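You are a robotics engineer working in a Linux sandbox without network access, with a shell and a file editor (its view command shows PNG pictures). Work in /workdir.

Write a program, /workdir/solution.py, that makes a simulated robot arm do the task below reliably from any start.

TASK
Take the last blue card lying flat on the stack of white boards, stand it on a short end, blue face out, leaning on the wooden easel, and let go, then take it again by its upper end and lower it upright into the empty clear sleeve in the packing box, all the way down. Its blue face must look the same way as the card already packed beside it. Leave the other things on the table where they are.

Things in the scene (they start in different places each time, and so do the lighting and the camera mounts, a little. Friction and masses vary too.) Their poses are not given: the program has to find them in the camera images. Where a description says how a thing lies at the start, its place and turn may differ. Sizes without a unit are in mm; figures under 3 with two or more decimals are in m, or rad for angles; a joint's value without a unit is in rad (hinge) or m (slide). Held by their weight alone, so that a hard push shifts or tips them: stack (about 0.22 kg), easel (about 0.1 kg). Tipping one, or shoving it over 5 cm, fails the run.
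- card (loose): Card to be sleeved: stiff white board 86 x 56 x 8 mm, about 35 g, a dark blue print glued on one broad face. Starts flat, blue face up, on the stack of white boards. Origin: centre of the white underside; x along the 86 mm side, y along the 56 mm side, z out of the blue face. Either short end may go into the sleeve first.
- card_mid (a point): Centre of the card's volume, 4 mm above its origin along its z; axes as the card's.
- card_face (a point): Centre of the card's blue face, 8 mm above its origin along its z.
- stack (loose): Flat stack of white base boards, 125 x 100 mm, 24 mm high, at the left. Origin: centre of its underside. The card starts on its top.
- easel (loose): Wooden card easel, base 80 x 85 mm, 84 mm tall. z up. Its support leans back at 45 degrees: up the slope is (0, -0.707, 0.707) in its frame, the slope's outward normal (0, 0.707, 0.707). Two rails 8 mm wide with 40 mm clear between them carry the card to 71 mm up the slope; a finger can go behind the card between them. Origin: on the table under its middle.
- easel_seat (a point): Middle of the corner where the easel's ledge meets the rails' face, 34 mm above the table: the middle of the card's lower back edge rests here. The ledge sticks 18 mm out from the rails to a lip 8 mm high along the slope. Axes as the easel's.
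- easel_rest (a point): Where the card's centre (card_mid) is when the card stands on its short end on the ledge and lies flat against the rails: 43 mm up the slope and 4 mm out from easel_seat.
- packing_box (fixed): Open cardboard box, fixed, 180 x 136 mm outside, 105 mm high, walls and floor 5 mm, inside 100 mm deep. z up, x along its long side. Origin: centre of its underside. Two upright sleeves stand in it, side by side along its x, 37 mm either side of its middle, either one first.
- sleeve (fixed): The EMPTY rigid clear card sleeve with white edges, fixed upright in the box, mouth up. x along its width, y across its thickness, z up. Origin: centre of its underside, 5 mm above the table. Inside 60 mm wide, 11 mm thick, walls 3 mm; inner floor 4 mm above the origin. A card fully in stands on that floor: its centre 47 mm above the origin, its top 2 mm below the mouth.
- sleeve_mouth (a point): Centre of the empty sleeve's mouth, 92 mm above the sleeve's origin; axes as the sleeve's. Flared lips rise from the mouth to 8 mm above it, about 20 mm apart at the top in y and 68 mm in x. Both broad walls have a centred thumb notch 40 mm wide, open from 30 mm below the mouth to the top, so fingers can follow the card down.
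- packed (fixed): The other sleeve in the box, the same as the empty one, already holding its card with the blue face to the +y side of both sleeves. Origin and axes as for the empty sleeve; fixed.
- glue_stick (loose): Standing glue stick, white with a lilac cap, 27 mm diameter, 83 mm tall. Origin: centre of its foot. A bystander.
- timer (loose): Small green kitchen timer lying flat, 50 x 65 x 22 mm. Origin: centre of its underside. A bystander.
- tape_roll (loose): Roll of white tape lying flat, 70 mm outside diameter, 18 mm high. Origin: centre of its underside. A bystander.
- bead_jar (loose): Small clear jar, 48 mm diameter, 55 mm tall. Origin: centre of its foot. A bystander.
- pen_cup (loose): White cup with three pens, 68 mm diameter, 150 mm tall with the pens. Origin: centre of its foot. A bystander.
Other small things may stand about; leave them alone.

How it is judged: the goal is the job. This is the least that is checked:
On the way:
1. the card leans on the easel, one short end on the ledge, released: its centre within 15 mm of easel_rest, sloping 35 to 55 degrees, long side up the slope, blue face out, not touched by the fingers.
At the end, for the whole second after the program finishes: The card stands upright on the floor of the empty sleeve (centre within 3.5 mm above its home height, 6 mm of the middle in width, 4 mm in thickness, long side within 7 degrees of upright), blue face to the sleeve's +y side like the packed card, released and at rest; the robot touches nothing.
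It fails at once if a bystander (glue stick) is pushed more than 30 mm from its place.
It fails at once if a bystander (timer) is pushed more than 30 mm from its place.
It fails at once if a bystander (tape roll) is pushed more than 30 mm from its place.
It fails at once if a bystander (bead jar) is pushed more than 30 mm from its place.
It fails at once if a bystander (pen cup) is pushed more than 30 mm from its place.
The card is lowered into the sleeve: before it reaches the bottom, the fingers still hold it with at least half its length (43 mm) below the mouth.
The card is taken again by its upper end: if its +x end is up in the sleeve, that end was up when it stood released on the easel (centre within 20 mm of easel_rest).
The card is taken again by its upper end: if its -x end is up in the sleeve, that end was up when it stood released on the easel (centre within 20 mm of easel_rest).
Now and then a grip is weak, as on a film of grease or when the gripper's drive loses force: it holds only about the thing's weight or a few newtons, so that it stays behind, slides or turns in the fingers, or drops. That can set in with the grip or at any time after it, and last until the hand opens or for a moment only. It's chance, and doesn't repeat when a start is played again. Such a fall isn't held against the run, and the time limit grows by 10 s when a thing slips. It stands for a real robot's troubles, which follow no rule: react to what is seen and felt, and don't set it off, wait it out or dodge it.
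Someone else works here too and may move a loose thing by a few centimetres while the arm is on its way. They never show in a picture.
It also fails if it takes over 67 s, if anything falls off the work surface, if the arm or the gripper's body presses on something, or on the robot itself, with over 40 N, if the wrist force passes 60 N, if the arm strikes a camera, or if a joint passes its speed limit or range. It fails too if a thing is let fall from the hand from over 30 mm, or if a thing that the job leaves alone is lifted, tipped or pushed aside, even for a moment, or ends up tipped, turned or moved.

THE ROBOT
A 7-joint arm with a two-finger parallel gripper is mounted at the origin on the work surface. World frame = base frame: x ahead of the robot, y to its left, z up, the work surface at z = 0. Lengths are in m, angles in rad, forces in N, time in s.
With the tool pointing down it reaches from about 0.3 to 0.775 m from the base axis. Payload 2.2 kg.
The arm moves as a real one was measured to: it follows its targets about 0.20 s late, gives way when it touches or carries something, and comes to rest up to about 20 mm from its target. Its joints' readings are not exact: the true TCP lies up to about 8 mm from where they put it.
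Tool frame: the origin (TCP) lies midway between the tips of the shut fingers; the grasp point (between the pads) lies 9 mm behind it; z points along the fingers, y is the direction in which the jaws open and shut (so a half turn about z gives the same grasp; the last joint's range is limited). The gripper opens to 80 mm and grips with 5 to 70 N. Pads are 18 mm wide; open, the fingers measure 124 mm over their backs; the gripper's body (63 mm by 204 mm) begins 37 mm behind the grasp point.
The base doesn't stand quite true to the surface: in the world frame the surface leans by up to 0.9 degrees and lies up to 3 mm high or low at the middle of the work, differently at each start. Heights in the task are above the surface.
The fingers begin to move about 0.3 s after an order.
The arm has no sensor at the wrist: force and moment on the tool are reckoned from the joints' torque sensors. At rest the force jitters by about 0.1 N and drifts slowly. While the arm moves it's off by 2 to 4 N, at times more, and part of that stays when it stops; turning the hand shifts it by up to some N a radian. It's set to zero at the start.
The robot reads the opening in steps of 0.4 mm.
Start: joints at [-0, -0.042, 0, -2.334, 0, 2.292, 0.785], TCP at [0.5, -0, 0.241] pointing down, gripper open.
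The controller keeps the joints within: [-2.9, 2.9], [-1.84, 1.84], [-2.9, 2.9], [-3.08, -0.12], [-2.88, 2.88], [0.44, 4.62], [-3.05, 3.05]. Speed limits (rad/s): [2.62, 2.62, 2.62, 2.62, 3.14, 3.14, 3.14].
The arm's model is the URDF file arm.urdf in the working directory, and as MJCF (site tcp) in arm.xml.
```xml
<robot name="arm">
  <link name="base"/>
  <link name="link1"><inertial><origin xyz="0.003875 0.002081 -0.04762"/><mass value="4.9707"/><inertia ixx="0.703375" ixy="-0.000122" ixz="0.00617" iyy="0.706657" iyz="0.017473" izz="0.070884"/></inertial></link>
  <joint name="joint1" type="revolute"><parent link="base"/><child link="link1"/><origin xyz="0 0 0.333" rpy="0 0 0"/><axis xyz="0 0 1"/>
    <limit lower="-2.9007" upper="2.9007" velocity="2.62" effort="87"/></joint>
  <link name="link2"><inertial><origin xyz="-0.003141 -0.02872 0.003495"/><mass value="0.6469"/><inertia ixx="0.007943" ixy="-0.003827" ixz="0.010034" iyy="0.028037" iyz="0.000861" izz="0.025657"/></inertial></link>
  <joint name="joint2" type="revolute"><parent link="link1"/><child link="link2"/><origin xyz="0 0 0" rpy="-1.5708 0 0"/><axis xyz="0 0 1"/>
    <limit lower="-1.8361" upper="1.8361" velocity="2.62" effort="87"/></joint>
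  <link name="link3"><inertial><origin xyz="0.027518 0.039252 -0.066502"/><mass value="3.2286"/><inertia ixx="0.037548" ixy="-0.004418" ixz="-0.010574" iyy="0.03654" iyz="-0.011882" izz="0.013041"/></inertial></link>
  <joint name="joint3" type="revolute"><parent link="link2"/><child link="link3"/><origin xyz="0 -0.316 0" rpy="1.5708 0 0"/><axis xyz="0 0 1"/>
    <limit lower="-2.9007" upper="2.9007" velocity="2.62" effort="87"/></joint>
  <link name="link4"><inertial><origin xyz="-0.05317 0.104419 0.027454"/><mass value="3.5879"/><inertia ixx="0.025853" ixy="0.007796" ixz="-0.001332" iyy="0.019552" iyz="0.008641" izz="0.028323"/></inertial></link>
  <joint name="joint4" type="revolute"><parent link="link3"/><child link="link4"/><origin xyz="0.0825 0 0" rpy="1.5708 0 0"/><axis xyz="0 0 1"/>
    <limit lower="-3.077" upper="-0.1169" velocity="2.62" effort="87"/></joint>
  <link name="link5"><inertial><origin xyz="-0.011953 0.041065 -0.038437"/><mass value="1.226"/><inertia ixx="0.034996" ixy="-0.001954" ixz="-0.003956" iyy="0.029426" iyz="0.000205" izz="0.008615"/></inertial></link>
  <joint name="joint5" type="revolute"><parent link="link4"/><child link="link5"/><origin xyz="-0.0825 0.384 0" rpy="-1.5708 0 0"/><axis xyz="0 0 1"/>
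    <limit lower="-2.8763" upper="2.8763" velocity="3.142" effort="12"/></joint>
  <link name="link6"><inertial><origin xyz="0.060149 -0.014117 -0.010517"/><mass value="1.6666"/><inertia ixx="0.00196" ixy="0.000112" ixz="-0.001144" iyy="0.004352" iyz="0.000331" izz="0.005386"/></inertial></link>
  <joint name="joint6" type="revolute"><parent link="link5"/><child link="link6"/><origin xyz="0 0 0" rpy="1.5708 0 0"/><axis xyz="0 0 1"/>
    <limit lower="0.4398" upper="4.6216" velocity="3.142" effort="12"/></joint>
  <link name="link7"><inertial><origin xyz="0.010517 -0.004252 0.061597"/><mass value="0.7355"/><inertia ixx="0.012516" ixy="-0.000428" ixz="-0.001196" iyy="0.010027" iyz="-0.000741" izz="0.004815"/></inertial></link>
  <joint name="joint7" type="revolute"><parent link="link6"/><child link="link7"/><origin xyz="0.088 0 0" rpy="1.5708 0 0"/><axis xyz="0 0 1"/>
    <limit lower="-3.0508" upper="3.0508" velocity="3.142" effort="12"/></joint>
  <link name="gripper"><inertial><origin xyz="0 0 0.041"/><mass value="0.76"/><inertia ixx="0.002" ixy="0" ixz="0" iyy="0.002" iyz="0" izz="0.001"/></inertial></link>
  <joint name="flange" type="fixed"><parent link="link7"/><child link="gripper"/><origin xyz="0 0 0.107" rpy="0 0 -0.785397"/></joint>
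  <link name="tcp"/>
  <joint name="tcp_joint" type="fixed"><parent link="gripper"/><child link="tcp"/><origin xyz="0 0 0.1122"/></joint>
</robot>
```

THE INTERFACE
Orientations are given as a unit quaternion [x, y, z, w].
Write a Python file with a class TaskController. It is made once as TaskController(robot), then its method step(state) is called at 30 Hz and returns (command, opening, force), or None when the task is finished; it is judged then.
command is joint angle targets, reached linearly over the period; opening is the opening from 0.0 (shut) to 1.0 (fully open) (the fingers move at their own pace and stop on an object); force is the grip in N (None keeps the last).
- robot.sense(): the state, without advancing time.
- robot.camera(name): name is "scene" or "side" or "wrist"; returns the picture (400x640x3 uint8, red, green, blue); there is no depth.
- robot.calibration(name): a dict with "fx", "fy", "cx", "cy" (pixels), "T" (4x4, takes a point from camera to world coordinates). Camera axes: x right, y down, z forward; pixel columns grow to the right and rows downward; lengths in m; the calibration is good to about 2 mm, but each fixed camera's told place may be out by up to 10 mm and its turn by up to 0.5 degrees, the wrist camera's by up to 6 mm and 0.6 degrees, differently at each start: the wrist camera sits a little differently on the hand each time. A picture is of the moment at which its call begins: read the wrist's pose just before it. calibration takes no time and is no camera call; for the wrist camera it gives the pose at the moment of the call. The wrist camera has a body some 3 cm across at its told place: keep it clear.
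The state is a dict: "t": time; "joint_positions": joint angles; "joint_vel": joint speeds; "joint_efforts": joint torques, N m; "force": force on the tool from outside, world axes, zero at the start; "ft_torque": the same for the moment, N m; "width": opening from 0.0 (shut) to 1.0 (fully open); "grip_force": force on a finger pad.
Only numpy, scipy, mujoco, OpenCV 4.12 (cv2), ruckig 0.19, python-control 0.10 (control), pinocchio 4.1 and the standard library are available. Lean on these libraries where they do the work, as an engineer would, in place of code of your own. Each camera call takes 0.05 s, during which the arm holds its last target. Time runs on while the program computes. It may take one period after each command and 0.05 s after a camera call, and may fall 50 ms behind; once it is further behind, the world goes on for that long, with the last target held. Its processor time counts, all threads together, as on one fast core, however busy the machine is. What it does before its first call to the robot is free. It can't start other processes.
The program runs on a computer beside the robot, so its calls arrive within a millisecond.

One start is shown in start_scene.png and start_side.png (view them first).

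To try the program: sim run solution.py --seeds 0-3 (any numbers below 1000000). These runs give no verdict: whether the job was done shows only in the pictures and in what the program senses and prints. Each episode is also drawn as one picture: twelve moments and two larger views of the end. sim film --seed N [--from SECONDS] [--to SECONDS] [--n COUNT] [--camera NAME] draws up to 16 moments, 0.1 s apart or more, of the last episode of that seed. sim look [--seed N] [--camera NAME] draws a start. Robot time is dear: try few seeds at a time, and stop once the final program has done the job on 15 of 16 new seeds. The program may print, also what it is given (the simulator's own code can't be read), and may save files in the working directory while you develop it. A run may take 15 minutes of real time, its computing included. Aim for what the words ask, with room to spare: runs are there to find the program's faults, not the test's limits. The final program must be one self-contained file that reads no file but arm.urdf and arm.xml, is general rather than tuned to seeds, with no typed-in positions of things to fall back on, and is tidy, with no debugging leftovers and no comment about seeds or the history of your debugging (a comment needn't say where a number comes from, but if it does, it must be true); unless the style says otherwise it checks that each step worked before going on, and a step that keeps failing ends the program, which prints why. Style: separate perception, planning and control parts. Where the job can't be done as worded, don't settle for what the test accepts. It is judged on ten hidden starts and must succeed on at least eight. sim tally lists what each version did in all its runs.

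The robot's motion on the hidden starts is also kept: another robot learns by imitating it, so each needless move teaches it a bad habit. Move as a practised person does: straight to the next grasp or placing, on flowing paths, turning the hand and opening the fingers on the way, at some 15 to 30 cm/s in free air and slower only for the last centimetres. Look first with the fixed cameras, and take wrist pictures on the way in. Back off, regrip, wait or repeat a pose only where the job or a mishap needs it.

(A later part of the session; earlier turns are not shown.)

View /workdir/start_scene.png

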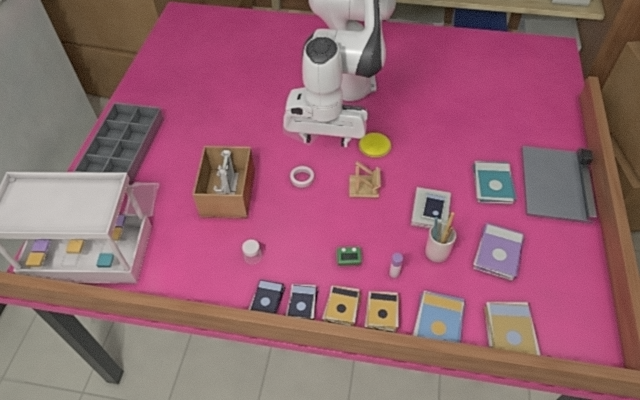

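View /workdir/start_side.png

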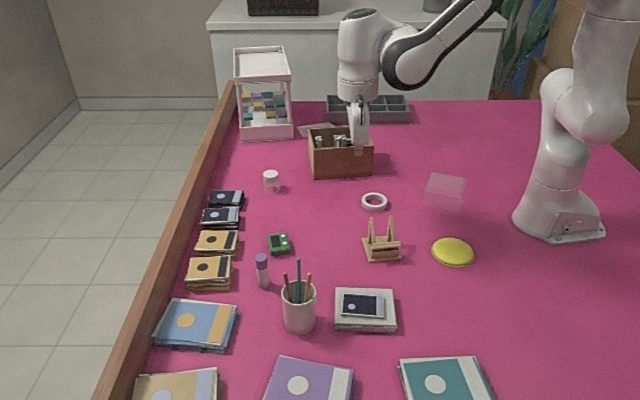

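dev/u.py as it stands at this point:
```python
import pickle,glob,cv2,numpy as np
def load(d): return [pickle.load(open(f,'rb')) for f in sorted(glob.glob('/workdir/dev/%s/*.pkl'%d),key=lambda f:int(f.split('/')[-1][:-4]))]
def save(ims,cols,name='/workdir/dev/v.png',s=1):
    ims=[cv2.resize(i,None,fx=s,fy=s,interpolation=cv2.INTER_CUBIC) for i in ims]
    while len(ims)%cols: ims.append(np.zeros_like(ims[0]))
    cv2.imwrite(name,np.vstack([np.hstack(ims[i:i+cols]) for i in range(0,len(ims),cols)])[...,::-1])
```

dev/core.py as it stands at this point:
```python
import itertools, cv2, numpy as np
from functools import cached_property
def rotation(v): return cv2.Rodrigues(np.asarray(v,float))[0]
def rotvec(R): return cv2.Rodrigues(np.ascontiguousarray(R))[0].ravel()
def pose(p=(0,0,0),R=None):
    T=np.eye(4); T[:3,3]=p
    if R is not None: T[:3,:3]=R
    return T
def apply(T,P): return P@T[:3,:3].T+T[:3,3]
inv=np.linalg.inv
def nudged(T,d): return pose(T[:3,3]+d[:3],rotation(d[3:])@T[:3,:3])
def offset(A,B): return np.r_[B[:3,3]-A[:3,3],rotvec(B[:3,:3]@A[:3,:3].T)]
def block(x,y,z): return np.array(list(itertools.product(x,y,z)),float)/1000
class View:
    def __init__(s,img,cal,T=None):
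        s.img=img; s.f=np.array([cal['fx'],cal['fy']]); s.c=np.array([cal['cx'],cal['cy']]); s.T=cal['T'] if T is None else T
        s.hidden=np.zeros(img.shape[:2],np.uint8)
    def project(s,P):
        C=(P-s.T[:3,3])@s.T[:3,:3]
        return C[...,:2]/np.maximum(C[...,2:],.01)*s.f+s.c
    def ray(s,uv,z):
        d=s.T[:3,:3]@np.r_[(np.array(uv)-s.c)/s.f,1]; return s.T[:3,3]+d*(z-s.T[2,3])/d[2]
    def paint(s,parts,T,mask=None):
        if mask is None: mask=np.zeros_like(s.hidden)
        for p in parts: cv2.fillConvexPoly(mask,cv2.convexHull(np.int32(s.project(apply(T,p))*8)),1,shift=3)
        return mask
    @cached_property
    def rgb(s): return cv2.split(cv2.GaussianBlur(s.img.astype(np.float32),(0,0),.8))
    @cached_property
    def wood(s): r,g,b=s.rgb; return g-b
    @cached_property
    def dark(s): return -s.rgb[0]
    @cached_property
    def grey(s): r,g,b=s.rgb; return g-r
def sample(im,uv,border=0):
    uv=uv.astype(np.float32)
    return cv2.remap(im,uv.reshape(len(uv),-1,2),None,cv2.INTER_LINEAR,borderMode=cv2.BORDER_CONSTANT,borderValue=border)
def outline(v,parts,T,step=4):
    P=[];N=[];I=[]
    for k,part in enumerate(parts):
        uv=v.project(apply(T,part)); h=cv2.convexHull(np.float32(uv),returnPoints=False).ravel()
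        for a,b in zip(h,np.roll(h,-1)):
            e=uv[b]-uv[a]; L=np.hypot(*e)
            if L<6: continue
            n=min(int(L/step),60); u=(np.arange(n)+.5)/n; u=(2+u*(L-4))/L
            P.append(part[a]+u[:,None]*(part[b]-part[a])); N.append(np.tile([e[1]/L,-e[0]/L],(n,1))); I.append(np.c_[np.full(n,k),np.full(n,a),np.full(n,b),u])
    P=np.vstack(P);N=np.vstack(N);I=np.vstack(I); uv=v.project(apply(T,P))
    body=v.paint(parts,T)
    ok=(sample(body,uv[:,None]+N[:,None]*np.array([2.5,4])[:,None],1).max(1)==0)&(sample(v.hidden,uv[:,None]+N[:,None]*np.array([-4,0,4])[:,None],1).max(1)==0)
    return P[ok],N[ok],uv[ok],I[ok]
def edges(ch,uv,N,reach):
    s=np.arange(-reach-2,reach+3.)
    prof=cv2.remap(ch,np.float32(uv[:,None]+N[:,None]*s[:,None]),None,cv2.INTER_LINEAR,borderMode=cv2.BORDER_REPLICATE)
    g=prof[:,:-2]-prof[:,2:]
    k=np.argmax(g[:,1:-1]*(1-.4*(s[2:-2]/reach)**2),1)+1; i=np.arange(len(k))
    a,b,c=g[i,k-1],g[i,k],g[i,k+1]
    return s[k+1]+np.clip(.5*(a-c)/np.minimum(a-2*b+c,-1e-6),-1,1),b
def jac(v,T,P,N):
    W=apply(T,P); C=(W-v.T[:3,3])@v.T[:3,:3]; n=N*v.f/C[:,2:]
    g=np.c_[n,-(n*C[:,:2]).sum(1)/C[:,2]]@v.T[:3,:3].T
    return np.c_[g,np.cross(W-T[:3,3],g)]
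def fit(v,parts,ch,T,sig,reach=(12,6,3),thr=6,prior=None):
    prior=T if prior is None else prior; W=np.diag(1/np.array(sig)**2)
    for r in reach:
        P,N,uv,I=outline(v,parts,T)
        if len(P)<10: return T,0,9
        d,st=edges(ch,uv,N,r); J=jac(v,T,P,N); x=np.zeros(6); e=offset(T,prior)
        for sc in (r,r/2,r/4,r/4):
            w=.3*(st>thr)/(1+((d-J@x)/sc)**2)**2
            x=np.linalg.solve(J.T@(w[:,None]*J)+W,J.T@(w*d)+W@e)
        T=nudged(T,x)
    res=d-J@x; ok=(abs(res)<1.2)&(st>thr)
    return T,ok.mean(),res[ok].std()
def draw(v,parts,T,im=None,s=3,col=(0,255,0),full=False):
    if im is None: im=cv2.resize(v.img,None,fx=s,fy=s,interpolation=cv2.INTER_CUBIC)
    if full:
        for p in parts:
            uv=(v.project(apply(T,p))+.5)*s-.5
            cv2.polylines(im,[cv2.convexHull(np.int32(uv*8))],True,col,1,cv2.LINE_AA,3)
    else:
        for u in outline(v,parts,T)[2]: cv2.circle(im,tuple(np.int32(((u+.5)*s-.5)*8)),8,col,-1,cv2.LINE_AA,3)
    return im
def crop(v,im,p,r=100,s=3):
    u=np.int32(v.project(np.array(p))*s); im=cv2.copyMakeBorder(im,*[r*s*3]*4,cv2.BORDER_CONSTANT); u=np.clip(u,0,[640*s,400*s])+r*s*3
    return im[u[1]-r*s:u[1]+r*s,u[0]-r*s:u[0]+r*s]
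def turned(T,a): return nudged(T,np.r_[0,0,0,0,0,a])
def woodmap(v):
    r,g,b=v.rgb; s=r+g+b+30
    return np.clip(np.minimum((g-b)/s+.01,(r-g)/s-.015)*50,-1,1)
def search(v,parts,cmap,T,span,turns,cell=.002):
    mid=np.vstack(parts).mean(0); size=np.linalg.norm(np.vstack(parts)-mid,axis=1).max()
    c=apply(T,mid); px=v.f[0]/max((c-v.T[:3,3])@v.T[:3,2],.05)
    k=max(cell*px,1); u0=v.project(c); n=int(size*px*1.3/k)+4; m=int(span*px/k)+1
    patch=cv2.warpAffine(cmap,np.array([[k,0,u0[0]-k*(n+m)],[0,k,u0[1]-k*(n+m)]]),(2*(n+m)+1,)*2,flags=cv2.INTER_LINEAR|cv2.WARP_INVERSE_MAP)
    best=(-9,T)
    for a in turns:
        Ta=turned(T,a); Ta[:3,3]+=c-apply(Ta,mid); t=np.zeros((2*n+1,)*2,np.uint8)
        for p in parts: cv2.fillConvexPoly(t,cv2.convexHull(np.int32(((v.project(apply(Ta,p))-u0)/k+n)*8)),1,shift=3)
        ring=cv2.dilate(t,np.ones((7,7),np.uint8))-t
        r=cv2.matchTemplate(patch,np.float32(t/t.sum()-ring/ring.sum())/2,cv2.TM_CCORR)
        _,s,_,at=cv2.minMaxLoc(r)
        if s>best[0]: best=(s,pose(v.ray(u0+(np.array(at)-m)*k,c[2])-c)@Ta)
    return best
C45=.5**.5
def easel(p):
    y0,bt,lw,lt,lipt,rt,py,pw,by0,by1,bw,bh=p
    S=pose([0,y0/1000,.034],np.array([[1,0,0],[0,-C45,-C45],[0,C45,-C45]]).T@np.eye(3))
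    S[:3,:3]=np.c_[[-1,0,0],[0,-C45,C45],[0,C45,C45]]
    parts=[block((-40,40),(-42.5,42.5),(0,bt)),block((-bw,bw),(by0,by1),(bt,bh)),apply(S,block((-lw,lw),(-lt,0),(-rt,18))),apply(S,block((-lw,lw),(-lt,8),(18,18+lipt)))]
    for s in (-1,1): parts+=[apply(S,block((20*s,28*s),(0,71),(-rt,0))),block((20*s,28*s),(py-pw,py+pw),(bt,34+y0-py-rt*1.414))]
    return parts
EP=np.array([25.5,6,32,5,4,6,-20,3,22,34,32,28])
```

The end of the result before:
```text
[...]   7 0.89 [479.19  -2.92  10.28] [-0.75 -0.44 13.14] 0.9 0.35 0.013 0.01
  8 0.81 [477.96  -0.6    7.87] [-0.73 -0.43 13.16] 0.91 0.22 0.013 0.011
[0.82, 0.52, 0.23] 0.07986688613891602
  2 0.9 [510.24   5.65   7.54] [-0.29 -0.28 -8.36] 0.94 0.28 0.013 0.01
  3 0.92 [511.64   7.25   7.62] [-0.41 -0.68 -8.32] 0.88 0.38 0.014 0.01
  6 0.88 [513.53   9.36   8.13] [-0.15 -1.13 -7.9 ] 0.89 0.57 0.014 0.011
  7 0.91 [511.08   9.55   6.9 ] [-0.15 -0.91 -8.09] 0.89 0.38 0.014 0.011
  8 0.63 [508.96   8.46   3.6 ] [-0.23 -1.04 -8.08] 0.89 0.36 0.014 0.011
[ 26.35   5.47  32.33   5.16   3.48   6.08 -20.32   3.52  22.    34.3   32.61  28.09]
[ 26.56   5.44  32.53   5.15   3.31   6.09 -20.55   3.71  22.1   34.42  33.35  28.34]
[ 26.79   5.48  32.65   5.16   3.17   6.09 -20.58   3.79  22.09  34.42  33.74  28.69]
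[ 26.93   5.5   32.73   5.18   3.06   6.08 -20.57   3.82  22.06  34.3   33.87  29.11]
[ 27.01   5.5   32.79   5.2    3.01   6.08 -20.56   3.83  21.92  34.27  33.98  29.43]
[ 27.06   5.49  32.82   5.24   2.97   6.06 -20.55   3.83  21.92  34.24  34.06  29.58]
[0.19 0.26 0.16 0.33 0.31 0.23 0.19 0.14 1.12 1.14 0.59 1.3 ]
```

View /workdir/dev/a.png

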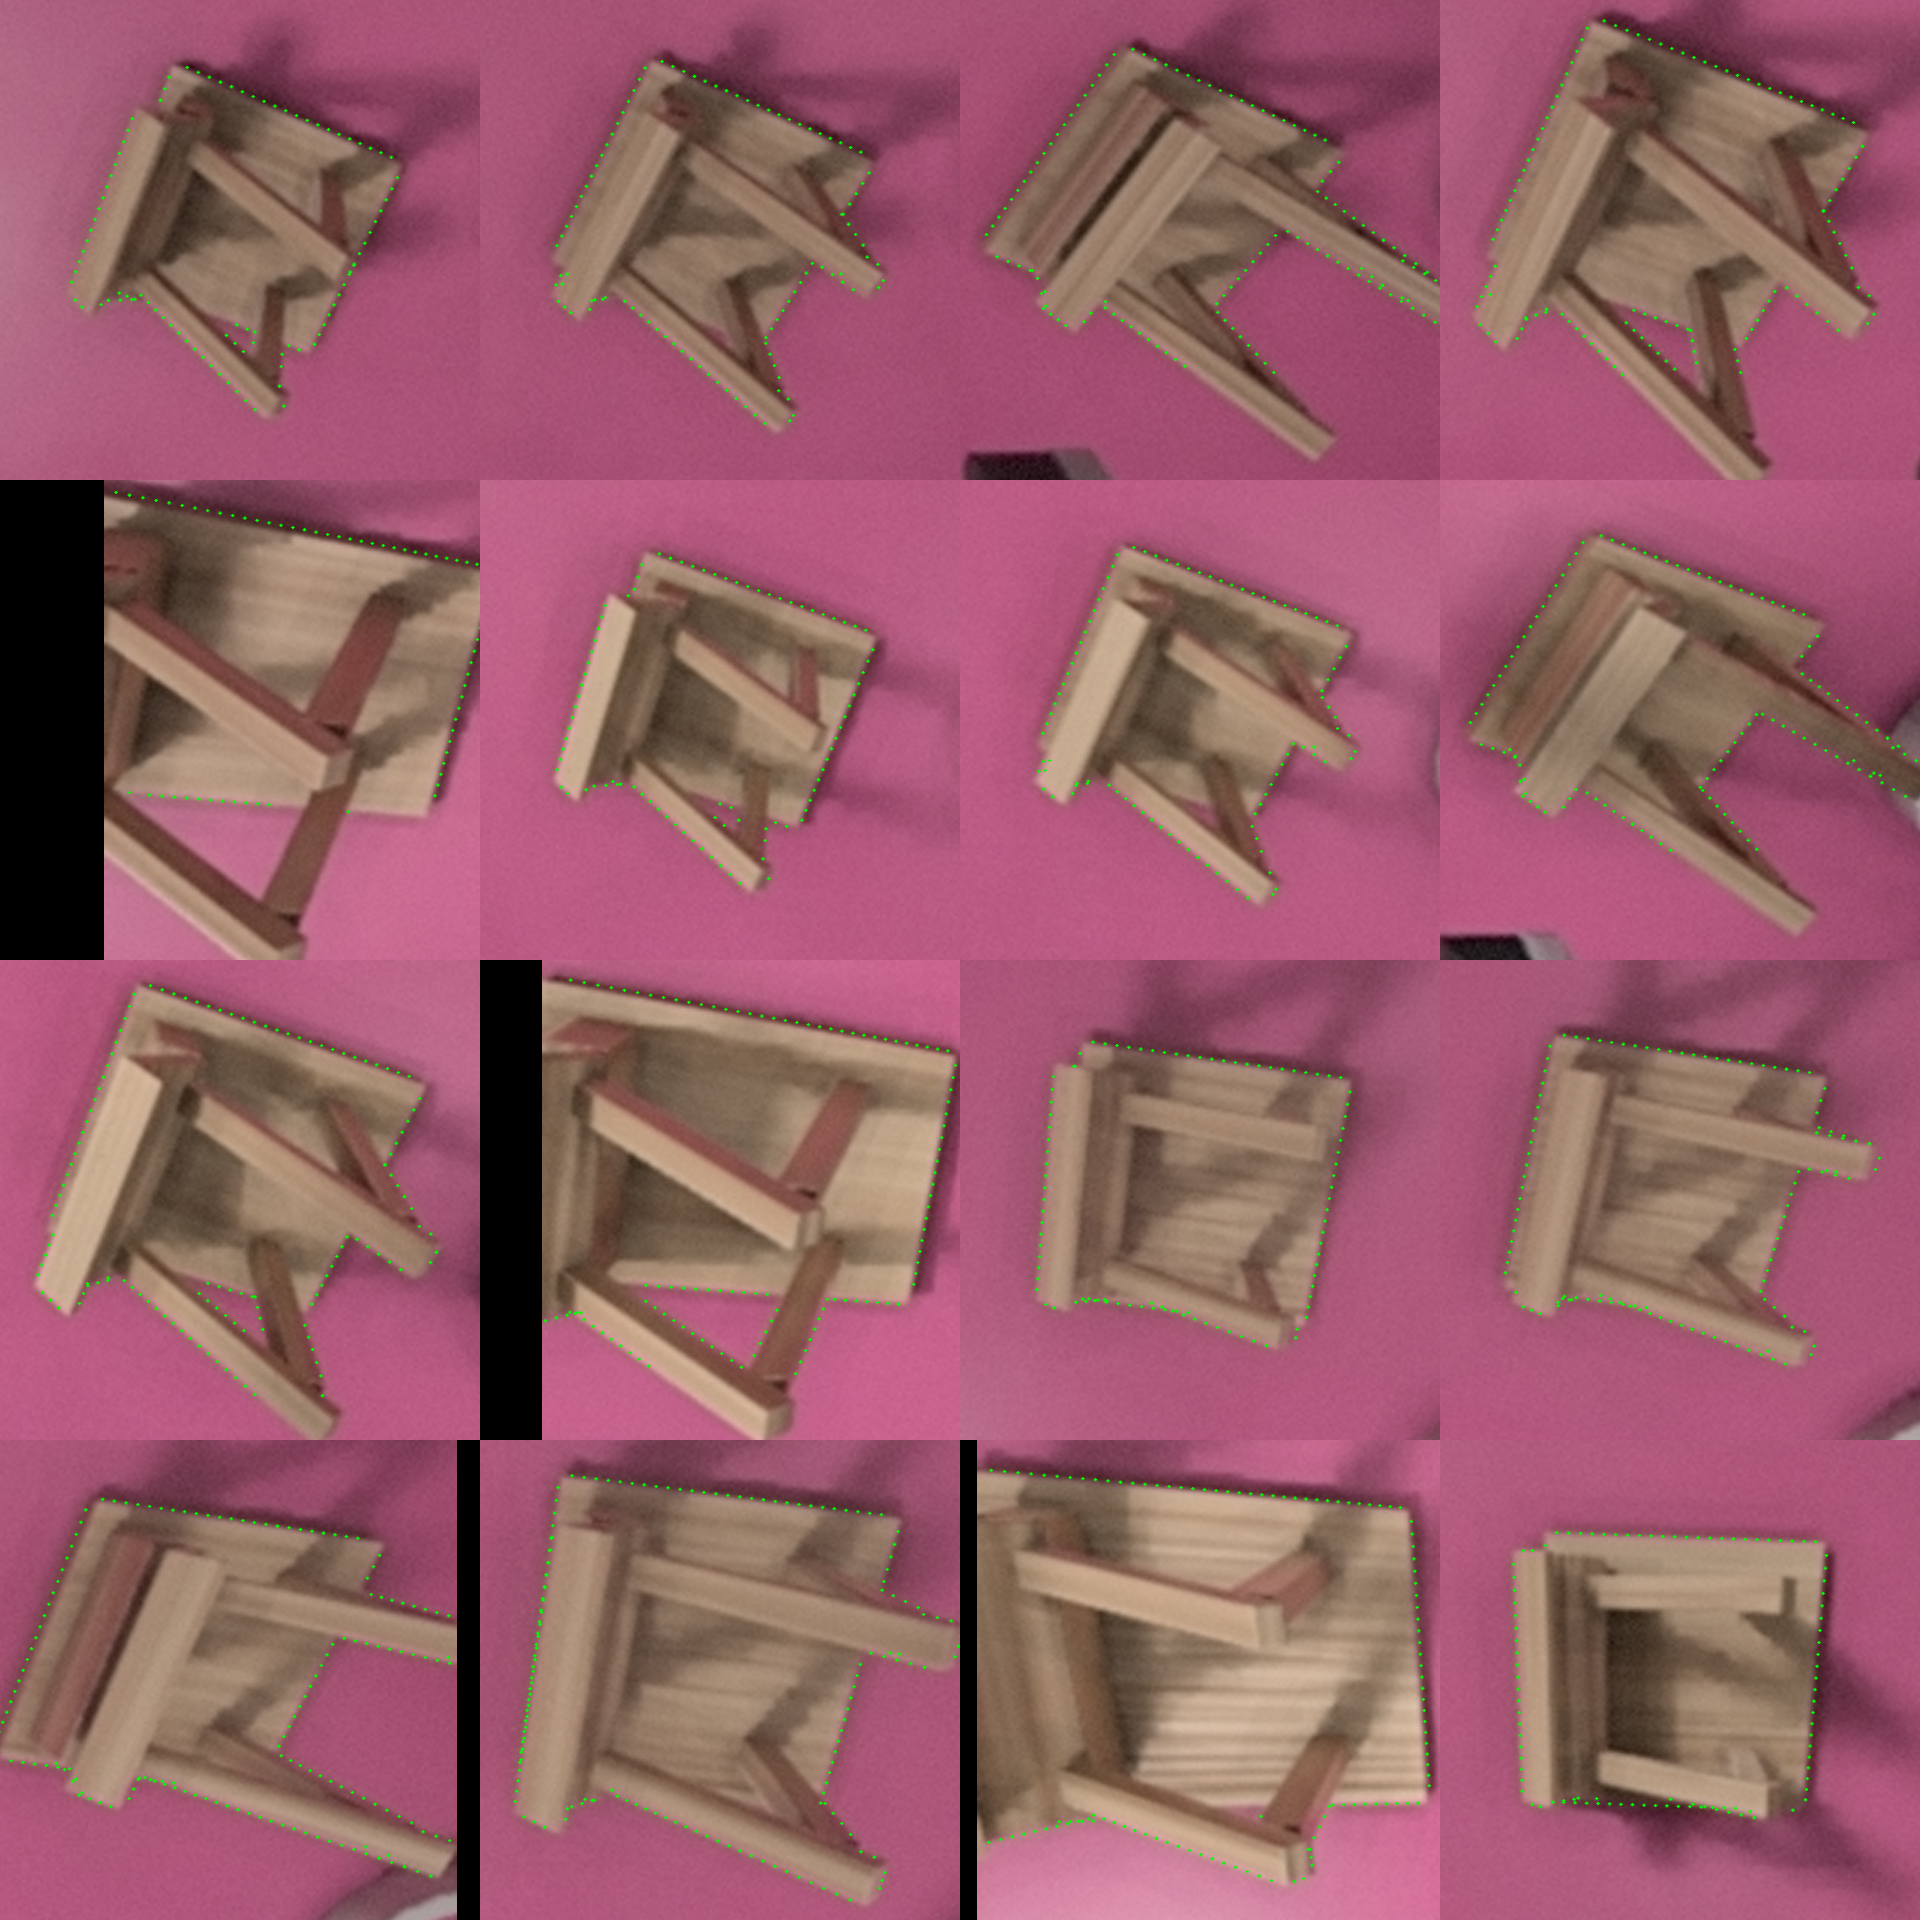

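```bash
cd /workdir/dev; python - <<'E'
import re
s=open('core.py').read()
s=s.replace("def wood(s): r,g,b=s.rgb; return g-b","""def wood(s):
        p=s.img[::8,::8].reshape(-1,3).astype(float); p=p[(p[:,0]>p[:,1]+40)&(p[:,2]>p[:,1]+10)]
        a=np.float32(np.median((p[:,2]-p[:,1])/(p[:,0]-p[:,1])))
        r,g,b=s.rgb; return a*r+(1-a)*g-b""")
open('core.py','w').write(s)
E
python e2.py | cut -c1-100; cat > b1.py <<'E'
from u import *; from core import *; import time
np.set_printoptions(precision=2,suppress=True,linewidth=150)
D=load('d1'); B=[block((-90,90),(-68,68),(0,105))]; ims=[]
SIG=[.02,.02,.005,.012,.012,.2]
for d in D:
    V=[View(p[3],p[2]) for p in d[0]]; v=V[0]; t0=time.time()
    cm=woodmap(v); n,lab,st,cen=cv2.connectedComponentsWithStats(np.uint8(cm>0)); res=[]
    for i in range(1,n):
        p=v.ray(cen[i],.05)
        if 1200<st[i,4]<9000 and .3<np.hypot(*p[:2])<.8:
            res.append(search(v,B,cm,pose([p[0],p[1],0]),.04,np.radians(np.arange(-90,90,10)),.004))
    res.sort(key=lambda r:-r[0]); T=res[0][1]; print([round(r[0],2) for r in res],time.time()-t0)
    for k in (0,8,9):
        v=V[k]
        if k: v.hidden[280:,200:440]=1
        T1,q,r=fit(v,B,v.wood,T,SIG,(20,8,3) if k else (6,3,3)); print(' ',k,T1[:3,3]*1000,np.degrees(rotvec(T1[:3,:3])),round(q,2),round(r,2))
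        T=T1
    im=draw(v,B,T)
    for sx in (-37,37): draw(v,[block((sx-34,sx+34),(-10,10),(105,))],T,im,full=True,col=(255,0,0));draw(v,[block((sx-28,sx+28),(-4,4),(95,))],T,im,full=True,col=(0,0,255))
    ims.append(crop(v,im,T[:3,3]+[0,0,.1],160))
    P,N,uv,I=outline(v,B,T); dd,st=edges(v.wood,uv,N,3)
    for a in np.unique(I[:,1]):
        k=(I[:,1]==a)&(st>6)
        if k.sum()>30: print('     bow',np.polyfit(I[k,3]*2-1,dd[k],2),uv[k].mean(0))
save(ims[:4],2,'a.png')
E
python b1.py
```

View /workdir/dev/a.png

```text
[0.78, 0.38] 0.04642033576965332
  2 0.84 [478.42  20.29   7.22] [ -0.41  -0.09 -23.92] 0.92 0.35 0.014 0.021
  3 0.91 [479.29  21.18   6.85] [ -0.66  -0.33 -23.91] 0.88 0.38 0.009 0.008
  6 0.9 [479.94  21.81   5.35] [ -0.51  -0.74 -23.21] 0.92 0.5 0.009 0.008
  7 0.91 [477.82  22.46   5.98] [ -0.69  -0.71 -23.54] 0.91 0.42 0.01 0.008
  8 0.63 [476.17  23.91   4.41] [ -0.68  -0.79 -23.37] 0.95 0.23 0.01 0.008
[0.82, 0.33] 0.03846859931945801
  2 0.9 [478.68  19.38   4.15] [ -0.3   -0.03 -20.64] 0.93 0.31 0.01 0.009
  3 0.91 [479.21  22.07   3.8 ] [ -0.56  -0.35 -20.58] 0.9 0.37 0.011 0.007
  6 0.89 [478.84  22.52   2.77] [ -0.48  -0.89 -20.02] 0.87 0.47 0.01 0.007
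  7 0.89 [493.94  13.79   1.62] [ -0.65  -0.99 -20.07] 0.87 0.38 0.009 0.007
  8 0.69 [494.16  13.07  -1.24] [ -0.86  -1.29 -19.67] 0.92 0.42 0.011 0.007
[0.8, 0.36] 0.039998769760131836
  2 0.95 [546.56 -12.06   8.07] [-0.32 -0.06 -7.44] 0.95 0.34 0.009 0.007
  3 0.9 [547.62 -11.28   6.99] [-0.31 -0.48 -7.48] 0.92 0.36 0.009 0.009
  6 0.77 [548.81  -9.46   6.76] [ 0.09 -0.84 -7.51] 0.87 0.38 0.013 0.01
  7 0.9 [546.66  -9.12   5.39] [-1.24 -0.42 -7.01] 0.87 0.55 0.014 0.011
  8 0.69 [545.59  -9.6    2.73] [-1.11 -0.3  -6.86] 0.89 0.15 0.011 0.007
[0.85, 0.44] 0.041217803955078125
  2 0.9 [571.39  -1.26   6.34] [-0.28 -0.22 -1.89] 0.8 0.31 0.01 0.009
  3 0.86 [560.09  22.89   8.93] [-0.07 -0.63 -2.07] 0.88 0.31 0.01 0.007
  6 0.87 [560.96  24.78   6.13] [ 0.29 -1.62 -1.78] 0.82 0.43 0.01 0.007
  7 0.92 [559.14  23.61   5.2 ] [-0.09 -1.45 -1.74] 0.9 0.31 0.01 0.008
  8 0.4 [558.7   24.27   2.74] [-0.38 -1.54 -1.41] 0.89 0.3 0.009 0.008
[0.64, 0.36, 0.28, 0.2] 0.07244992256164551
  2 0.84 [522.48  33.07   3.45] [-0.15 -0.02  3.  ] 0.92 0.28 0.009 0.007
  3 0.92 [523.82  35.09   4.33] [-0.5   0.16  2.86] 0.89 0.3 0.009 0.009
  6 0.88 [524.58  36.48   2.38] [-0.74 -0.03  2.73] 0.68 0.44 0.013 0.01
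  7 0.9 [522.17  36.03   1.74] [-1.08  0.04  3.28] 0.9 0.34 0.012 0.009
  8 0.42 [520.52  34.58  -0.23] [-1.27 -0.15  3.58] 0.89 0.26 0.009 0.007
[0.79, 0.32] 0.03976941108703613
  2 0.86 [449.5  105.28  -2.04] [-0.19 -0.11 -3.46] 0.88 0.38 0.009 0.007
  3 0.91 [450.37 106.68  -0.13] [-0.41 -0.18 -3.26] 0.84 0.33 0.01 0.007
  6 0.78 [448.99 108.78  -2.3 ] [-0.62 -0.44 -2.94] 0.85 0.48 0.01 0.01
  7 0.81 [448.45 108.2   -1.6 ] [-0.64 -0.45 -2.84] 0.92 0.15 0.01 0.007
  8 0.1 [444.24 104.33  -1.3 ] [-0.61 -0.48  5.48] 0 9 0.01 0.007
[0.8, 0.27] 0.03626132011413574
  2 0.85 [479.08  -5.41   9.95] [-0.36 -0.17 12.46] 0.9 0.34 0.009 0.007
  3 0.91 [480.    -4.08  10.61] [-0.74 -0.1  12.69] 0.83 0.37 0.009 0.007
  6 0.86 [479.59  -4.87   8.2 ] [-0.66 -0.14 12.71] 0.73 0.38 0.009 0.007
  7 0.9 [479.    -2.99   9.94] [-0.89 -0.41 13.13] 0.87 0.37 0.009 0.007
  8 0.82 [477.73  -0.51   7.33] [-0.83 -0.46 13.18] 0.89 0.13 0.01 0.011
[0.82, 0.52, 0.23] 0.07268309593200684
  2 0.9 [510.13   5.8    7.11] [-0.25 -0.27 -8.36] 0.94 0.32 0.012 0.009
  3 0.92 [511.49   7.23   7.27] [-0.35 -0.63 -8.37] 0.89 0.48 0.009 0.008
  6 0.89 [513.21   9.08   7.28] [-0.17 -1.06 -7.91] 0.8 0.57 0.009 0.008
  7 0.91 [510.9    9.51   6.52] [-0.19 -0.85 -8.06] 0.89 0.39 0.012 0.007
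  8 0.63 [508.73   8.93   2.79] [-0.36 -0.97 -7.9 ] 0.9 0.31 0.01 0.008
[ 26.42   5.38  32.39   5.2    3.4    6.06 -20.52   3.61  22.    34.29  32.52  28.08]
[ 26.65   5.31  32.64   5.24   3.17   6.11 -20.73   3.74  22.25  34.41  33.22  28.3 ]
[ 26.89   5.28  32.77   5.25   3.03   6.08 -20.7    3.78  22.24  34.56  33.72  28.54]
[ 27.01   5.26  32.86   5.27   2.95   6.06 -20.7    3.78  22.2   34.56  33.9   28.97]
[ 27.09   5.25  32.9    5.28   2.92   6.05 -20.69   3.78  22.09  34.53  34.05  29.24]
[ 27.14   5.23  32.94   5.3    2.88   6.04 -20.67   3.77  22.08  34.57  34.22  29.3 ]
[0.18 0.27 0.16 0.32 0.3  0.23 0.19 0.14 1.79 1.12 0.62 1.36]
[0.87] 0.027727127075195312
  0 [ 506.72 -338.01    0.77] [  0.05  -0.01 -11.05] 1.0 0.16
  8 [ 528.49 -344.75    4.96] [  0.04  -0.63 -10.89] 0.99 0.18
  9 [ 522.19 -349.15    4.34] [ -0.32  -0.13 -11.03] 1.0 0.2
     bow [-0.02 -0.05 -0.01] [329.58 150.22]
     bow [-0.15 -0.01  0.01] [542.99 224.78]
     bow [-0.27  0.07  0.11] [495.23  61.99]
[0.81] 0.017650127410888672
  0 [ 597.04 -269.26   -1.5 ] [-0.02 -0.08  4.92] 1.0 0.26
  8 [ 598.1  -291.02    2.22] [-0.09 -0.72  4.5 ] 1.0 0.23
  9 [ 592.5  -294.72   -1.76] [-0.58 -0.46  4.28] 1.0 0.15
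     bow [-0.03 -0.3   0.  ] [361.75 238.31]
     bow [-0.14  0.02  0.03] [241.55 135.37]
     bow [-0.42  0.49 -0.03] [474.21 126.59]
[0.78] 0.019159317016601562
  0 [ 582.17 -240.43   -1.7 ] [-0.08 -0.07 -0.8 ] 1.0 0.19
  8 [ 578.95 -244.66    3.1 ] [-0.21  0.03 -1.29] 1.0 0.16
  9 [ 573.   -248.52    1.6 ] [-0.8   0.32 -1.54] 1.0 0.19
     bow [ 0.25 -0.4  -0.08] [279.82 266.29]
     bow [-0.09 -0.06  0.01] [158.35 145.6 ]
     bow [-0.21  0.32  0.01] [391.98 146.75]
[0.8] 0.01838207244873047
  0 [ 532.46 -286.7    -1.12] [-0.06 -0.08 15.86] 1.0 0.27
  8 [ 534.15 -290.18    0.69] [-0.12 -1.12 15.69] 0.99 0.29
  9 [ 527.56 -294.79   -0.83] [-0.51 -0.57 15.66] 1.0 0.19
     bow [-0.28  0.09 -0.03] [238.12 195.76]
     bow [-0.2   0.02  0.02] [459.17 170.4 ]
     bow [-0.07  0.07  0.04] [314.76  58.12]
[0.8] 0.018428325653076172
  0 [ 524.52 -255.75    0.07] [-0.   -0.01 -3.46] 0.58 0.21
  8 [ 549.88 -256.2     2.53] [-0.34 -0.02 -4.03] 0.63 0.18
  9 [ 544.33 -257.15   -0.76] [-0.5   0.26 -4.13] 1.0 0.22
     bow [-0.31 -0.2   0.08] [180.9 165.4]
     bow [-0.23 -0.09  0.03] [405.92 166.  ]
     bow [-0.49  0.32  0.1 ] [304.65  12.7 ]
[0.83] 0.01736736297607422
  0 [ 526.57 -231.94    0.56] [ 0.13  0.01 12.41] 1.0 0.23
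  8 [ 537.65 -232.42   -3.02] [ 0.01 -0.8  11.91] 1.0 0.27
  9 [ 531.98 -234.84   -7.48] [-0.29 -0.19 11.62] 1.0 0.18
     bow [-0.12 -0.42  0.08] [151.79 191.86]
     bow [-0.15 -0.07  0.02] [362.21 163.68]
     bow [-0.12  0.24  0.03] [215.3   46.25]
[0.83, 0.3] 0.030839920043945312
  0 [ 467.85 -306.91    0.5 ] [ 0.04  0.01 10.63] 1.0 0.26
  8 [ 468.88 -308.92   10.21] [-0.22  0.05 10.04] 0.99 0.27
  9 [ 462.61 -314.44    8.28] [-0.7   0.25 10.06] 0.92 0.26
     bow [-0.09  0.16 -0.  ] [479.27 274.08]
     bow [-0.23 -0.31  0.28] [348.59 136.89]
[0.84] 0.017658233642578125
  0 [ 500.8  -244.81   -0.54] [ 0.08 -0.05  1.76] 1.0 0.21
  8 [ 518.7  -254.74    1.35] [ 0.09 -0.51  2.13] 1.0 0.19
  9 [ 512.5  -257.96   -0.65] [ 0.06 -0.27  2.26] 1.0 0.32
     bow [-0.02 -0.37  0.11] [185.93 193.54]
     bow [-0.54 -0.15  0.09] [403.6  188.33]
     bow [-0.05  0.18  0.21] [296.09  76.13]
```

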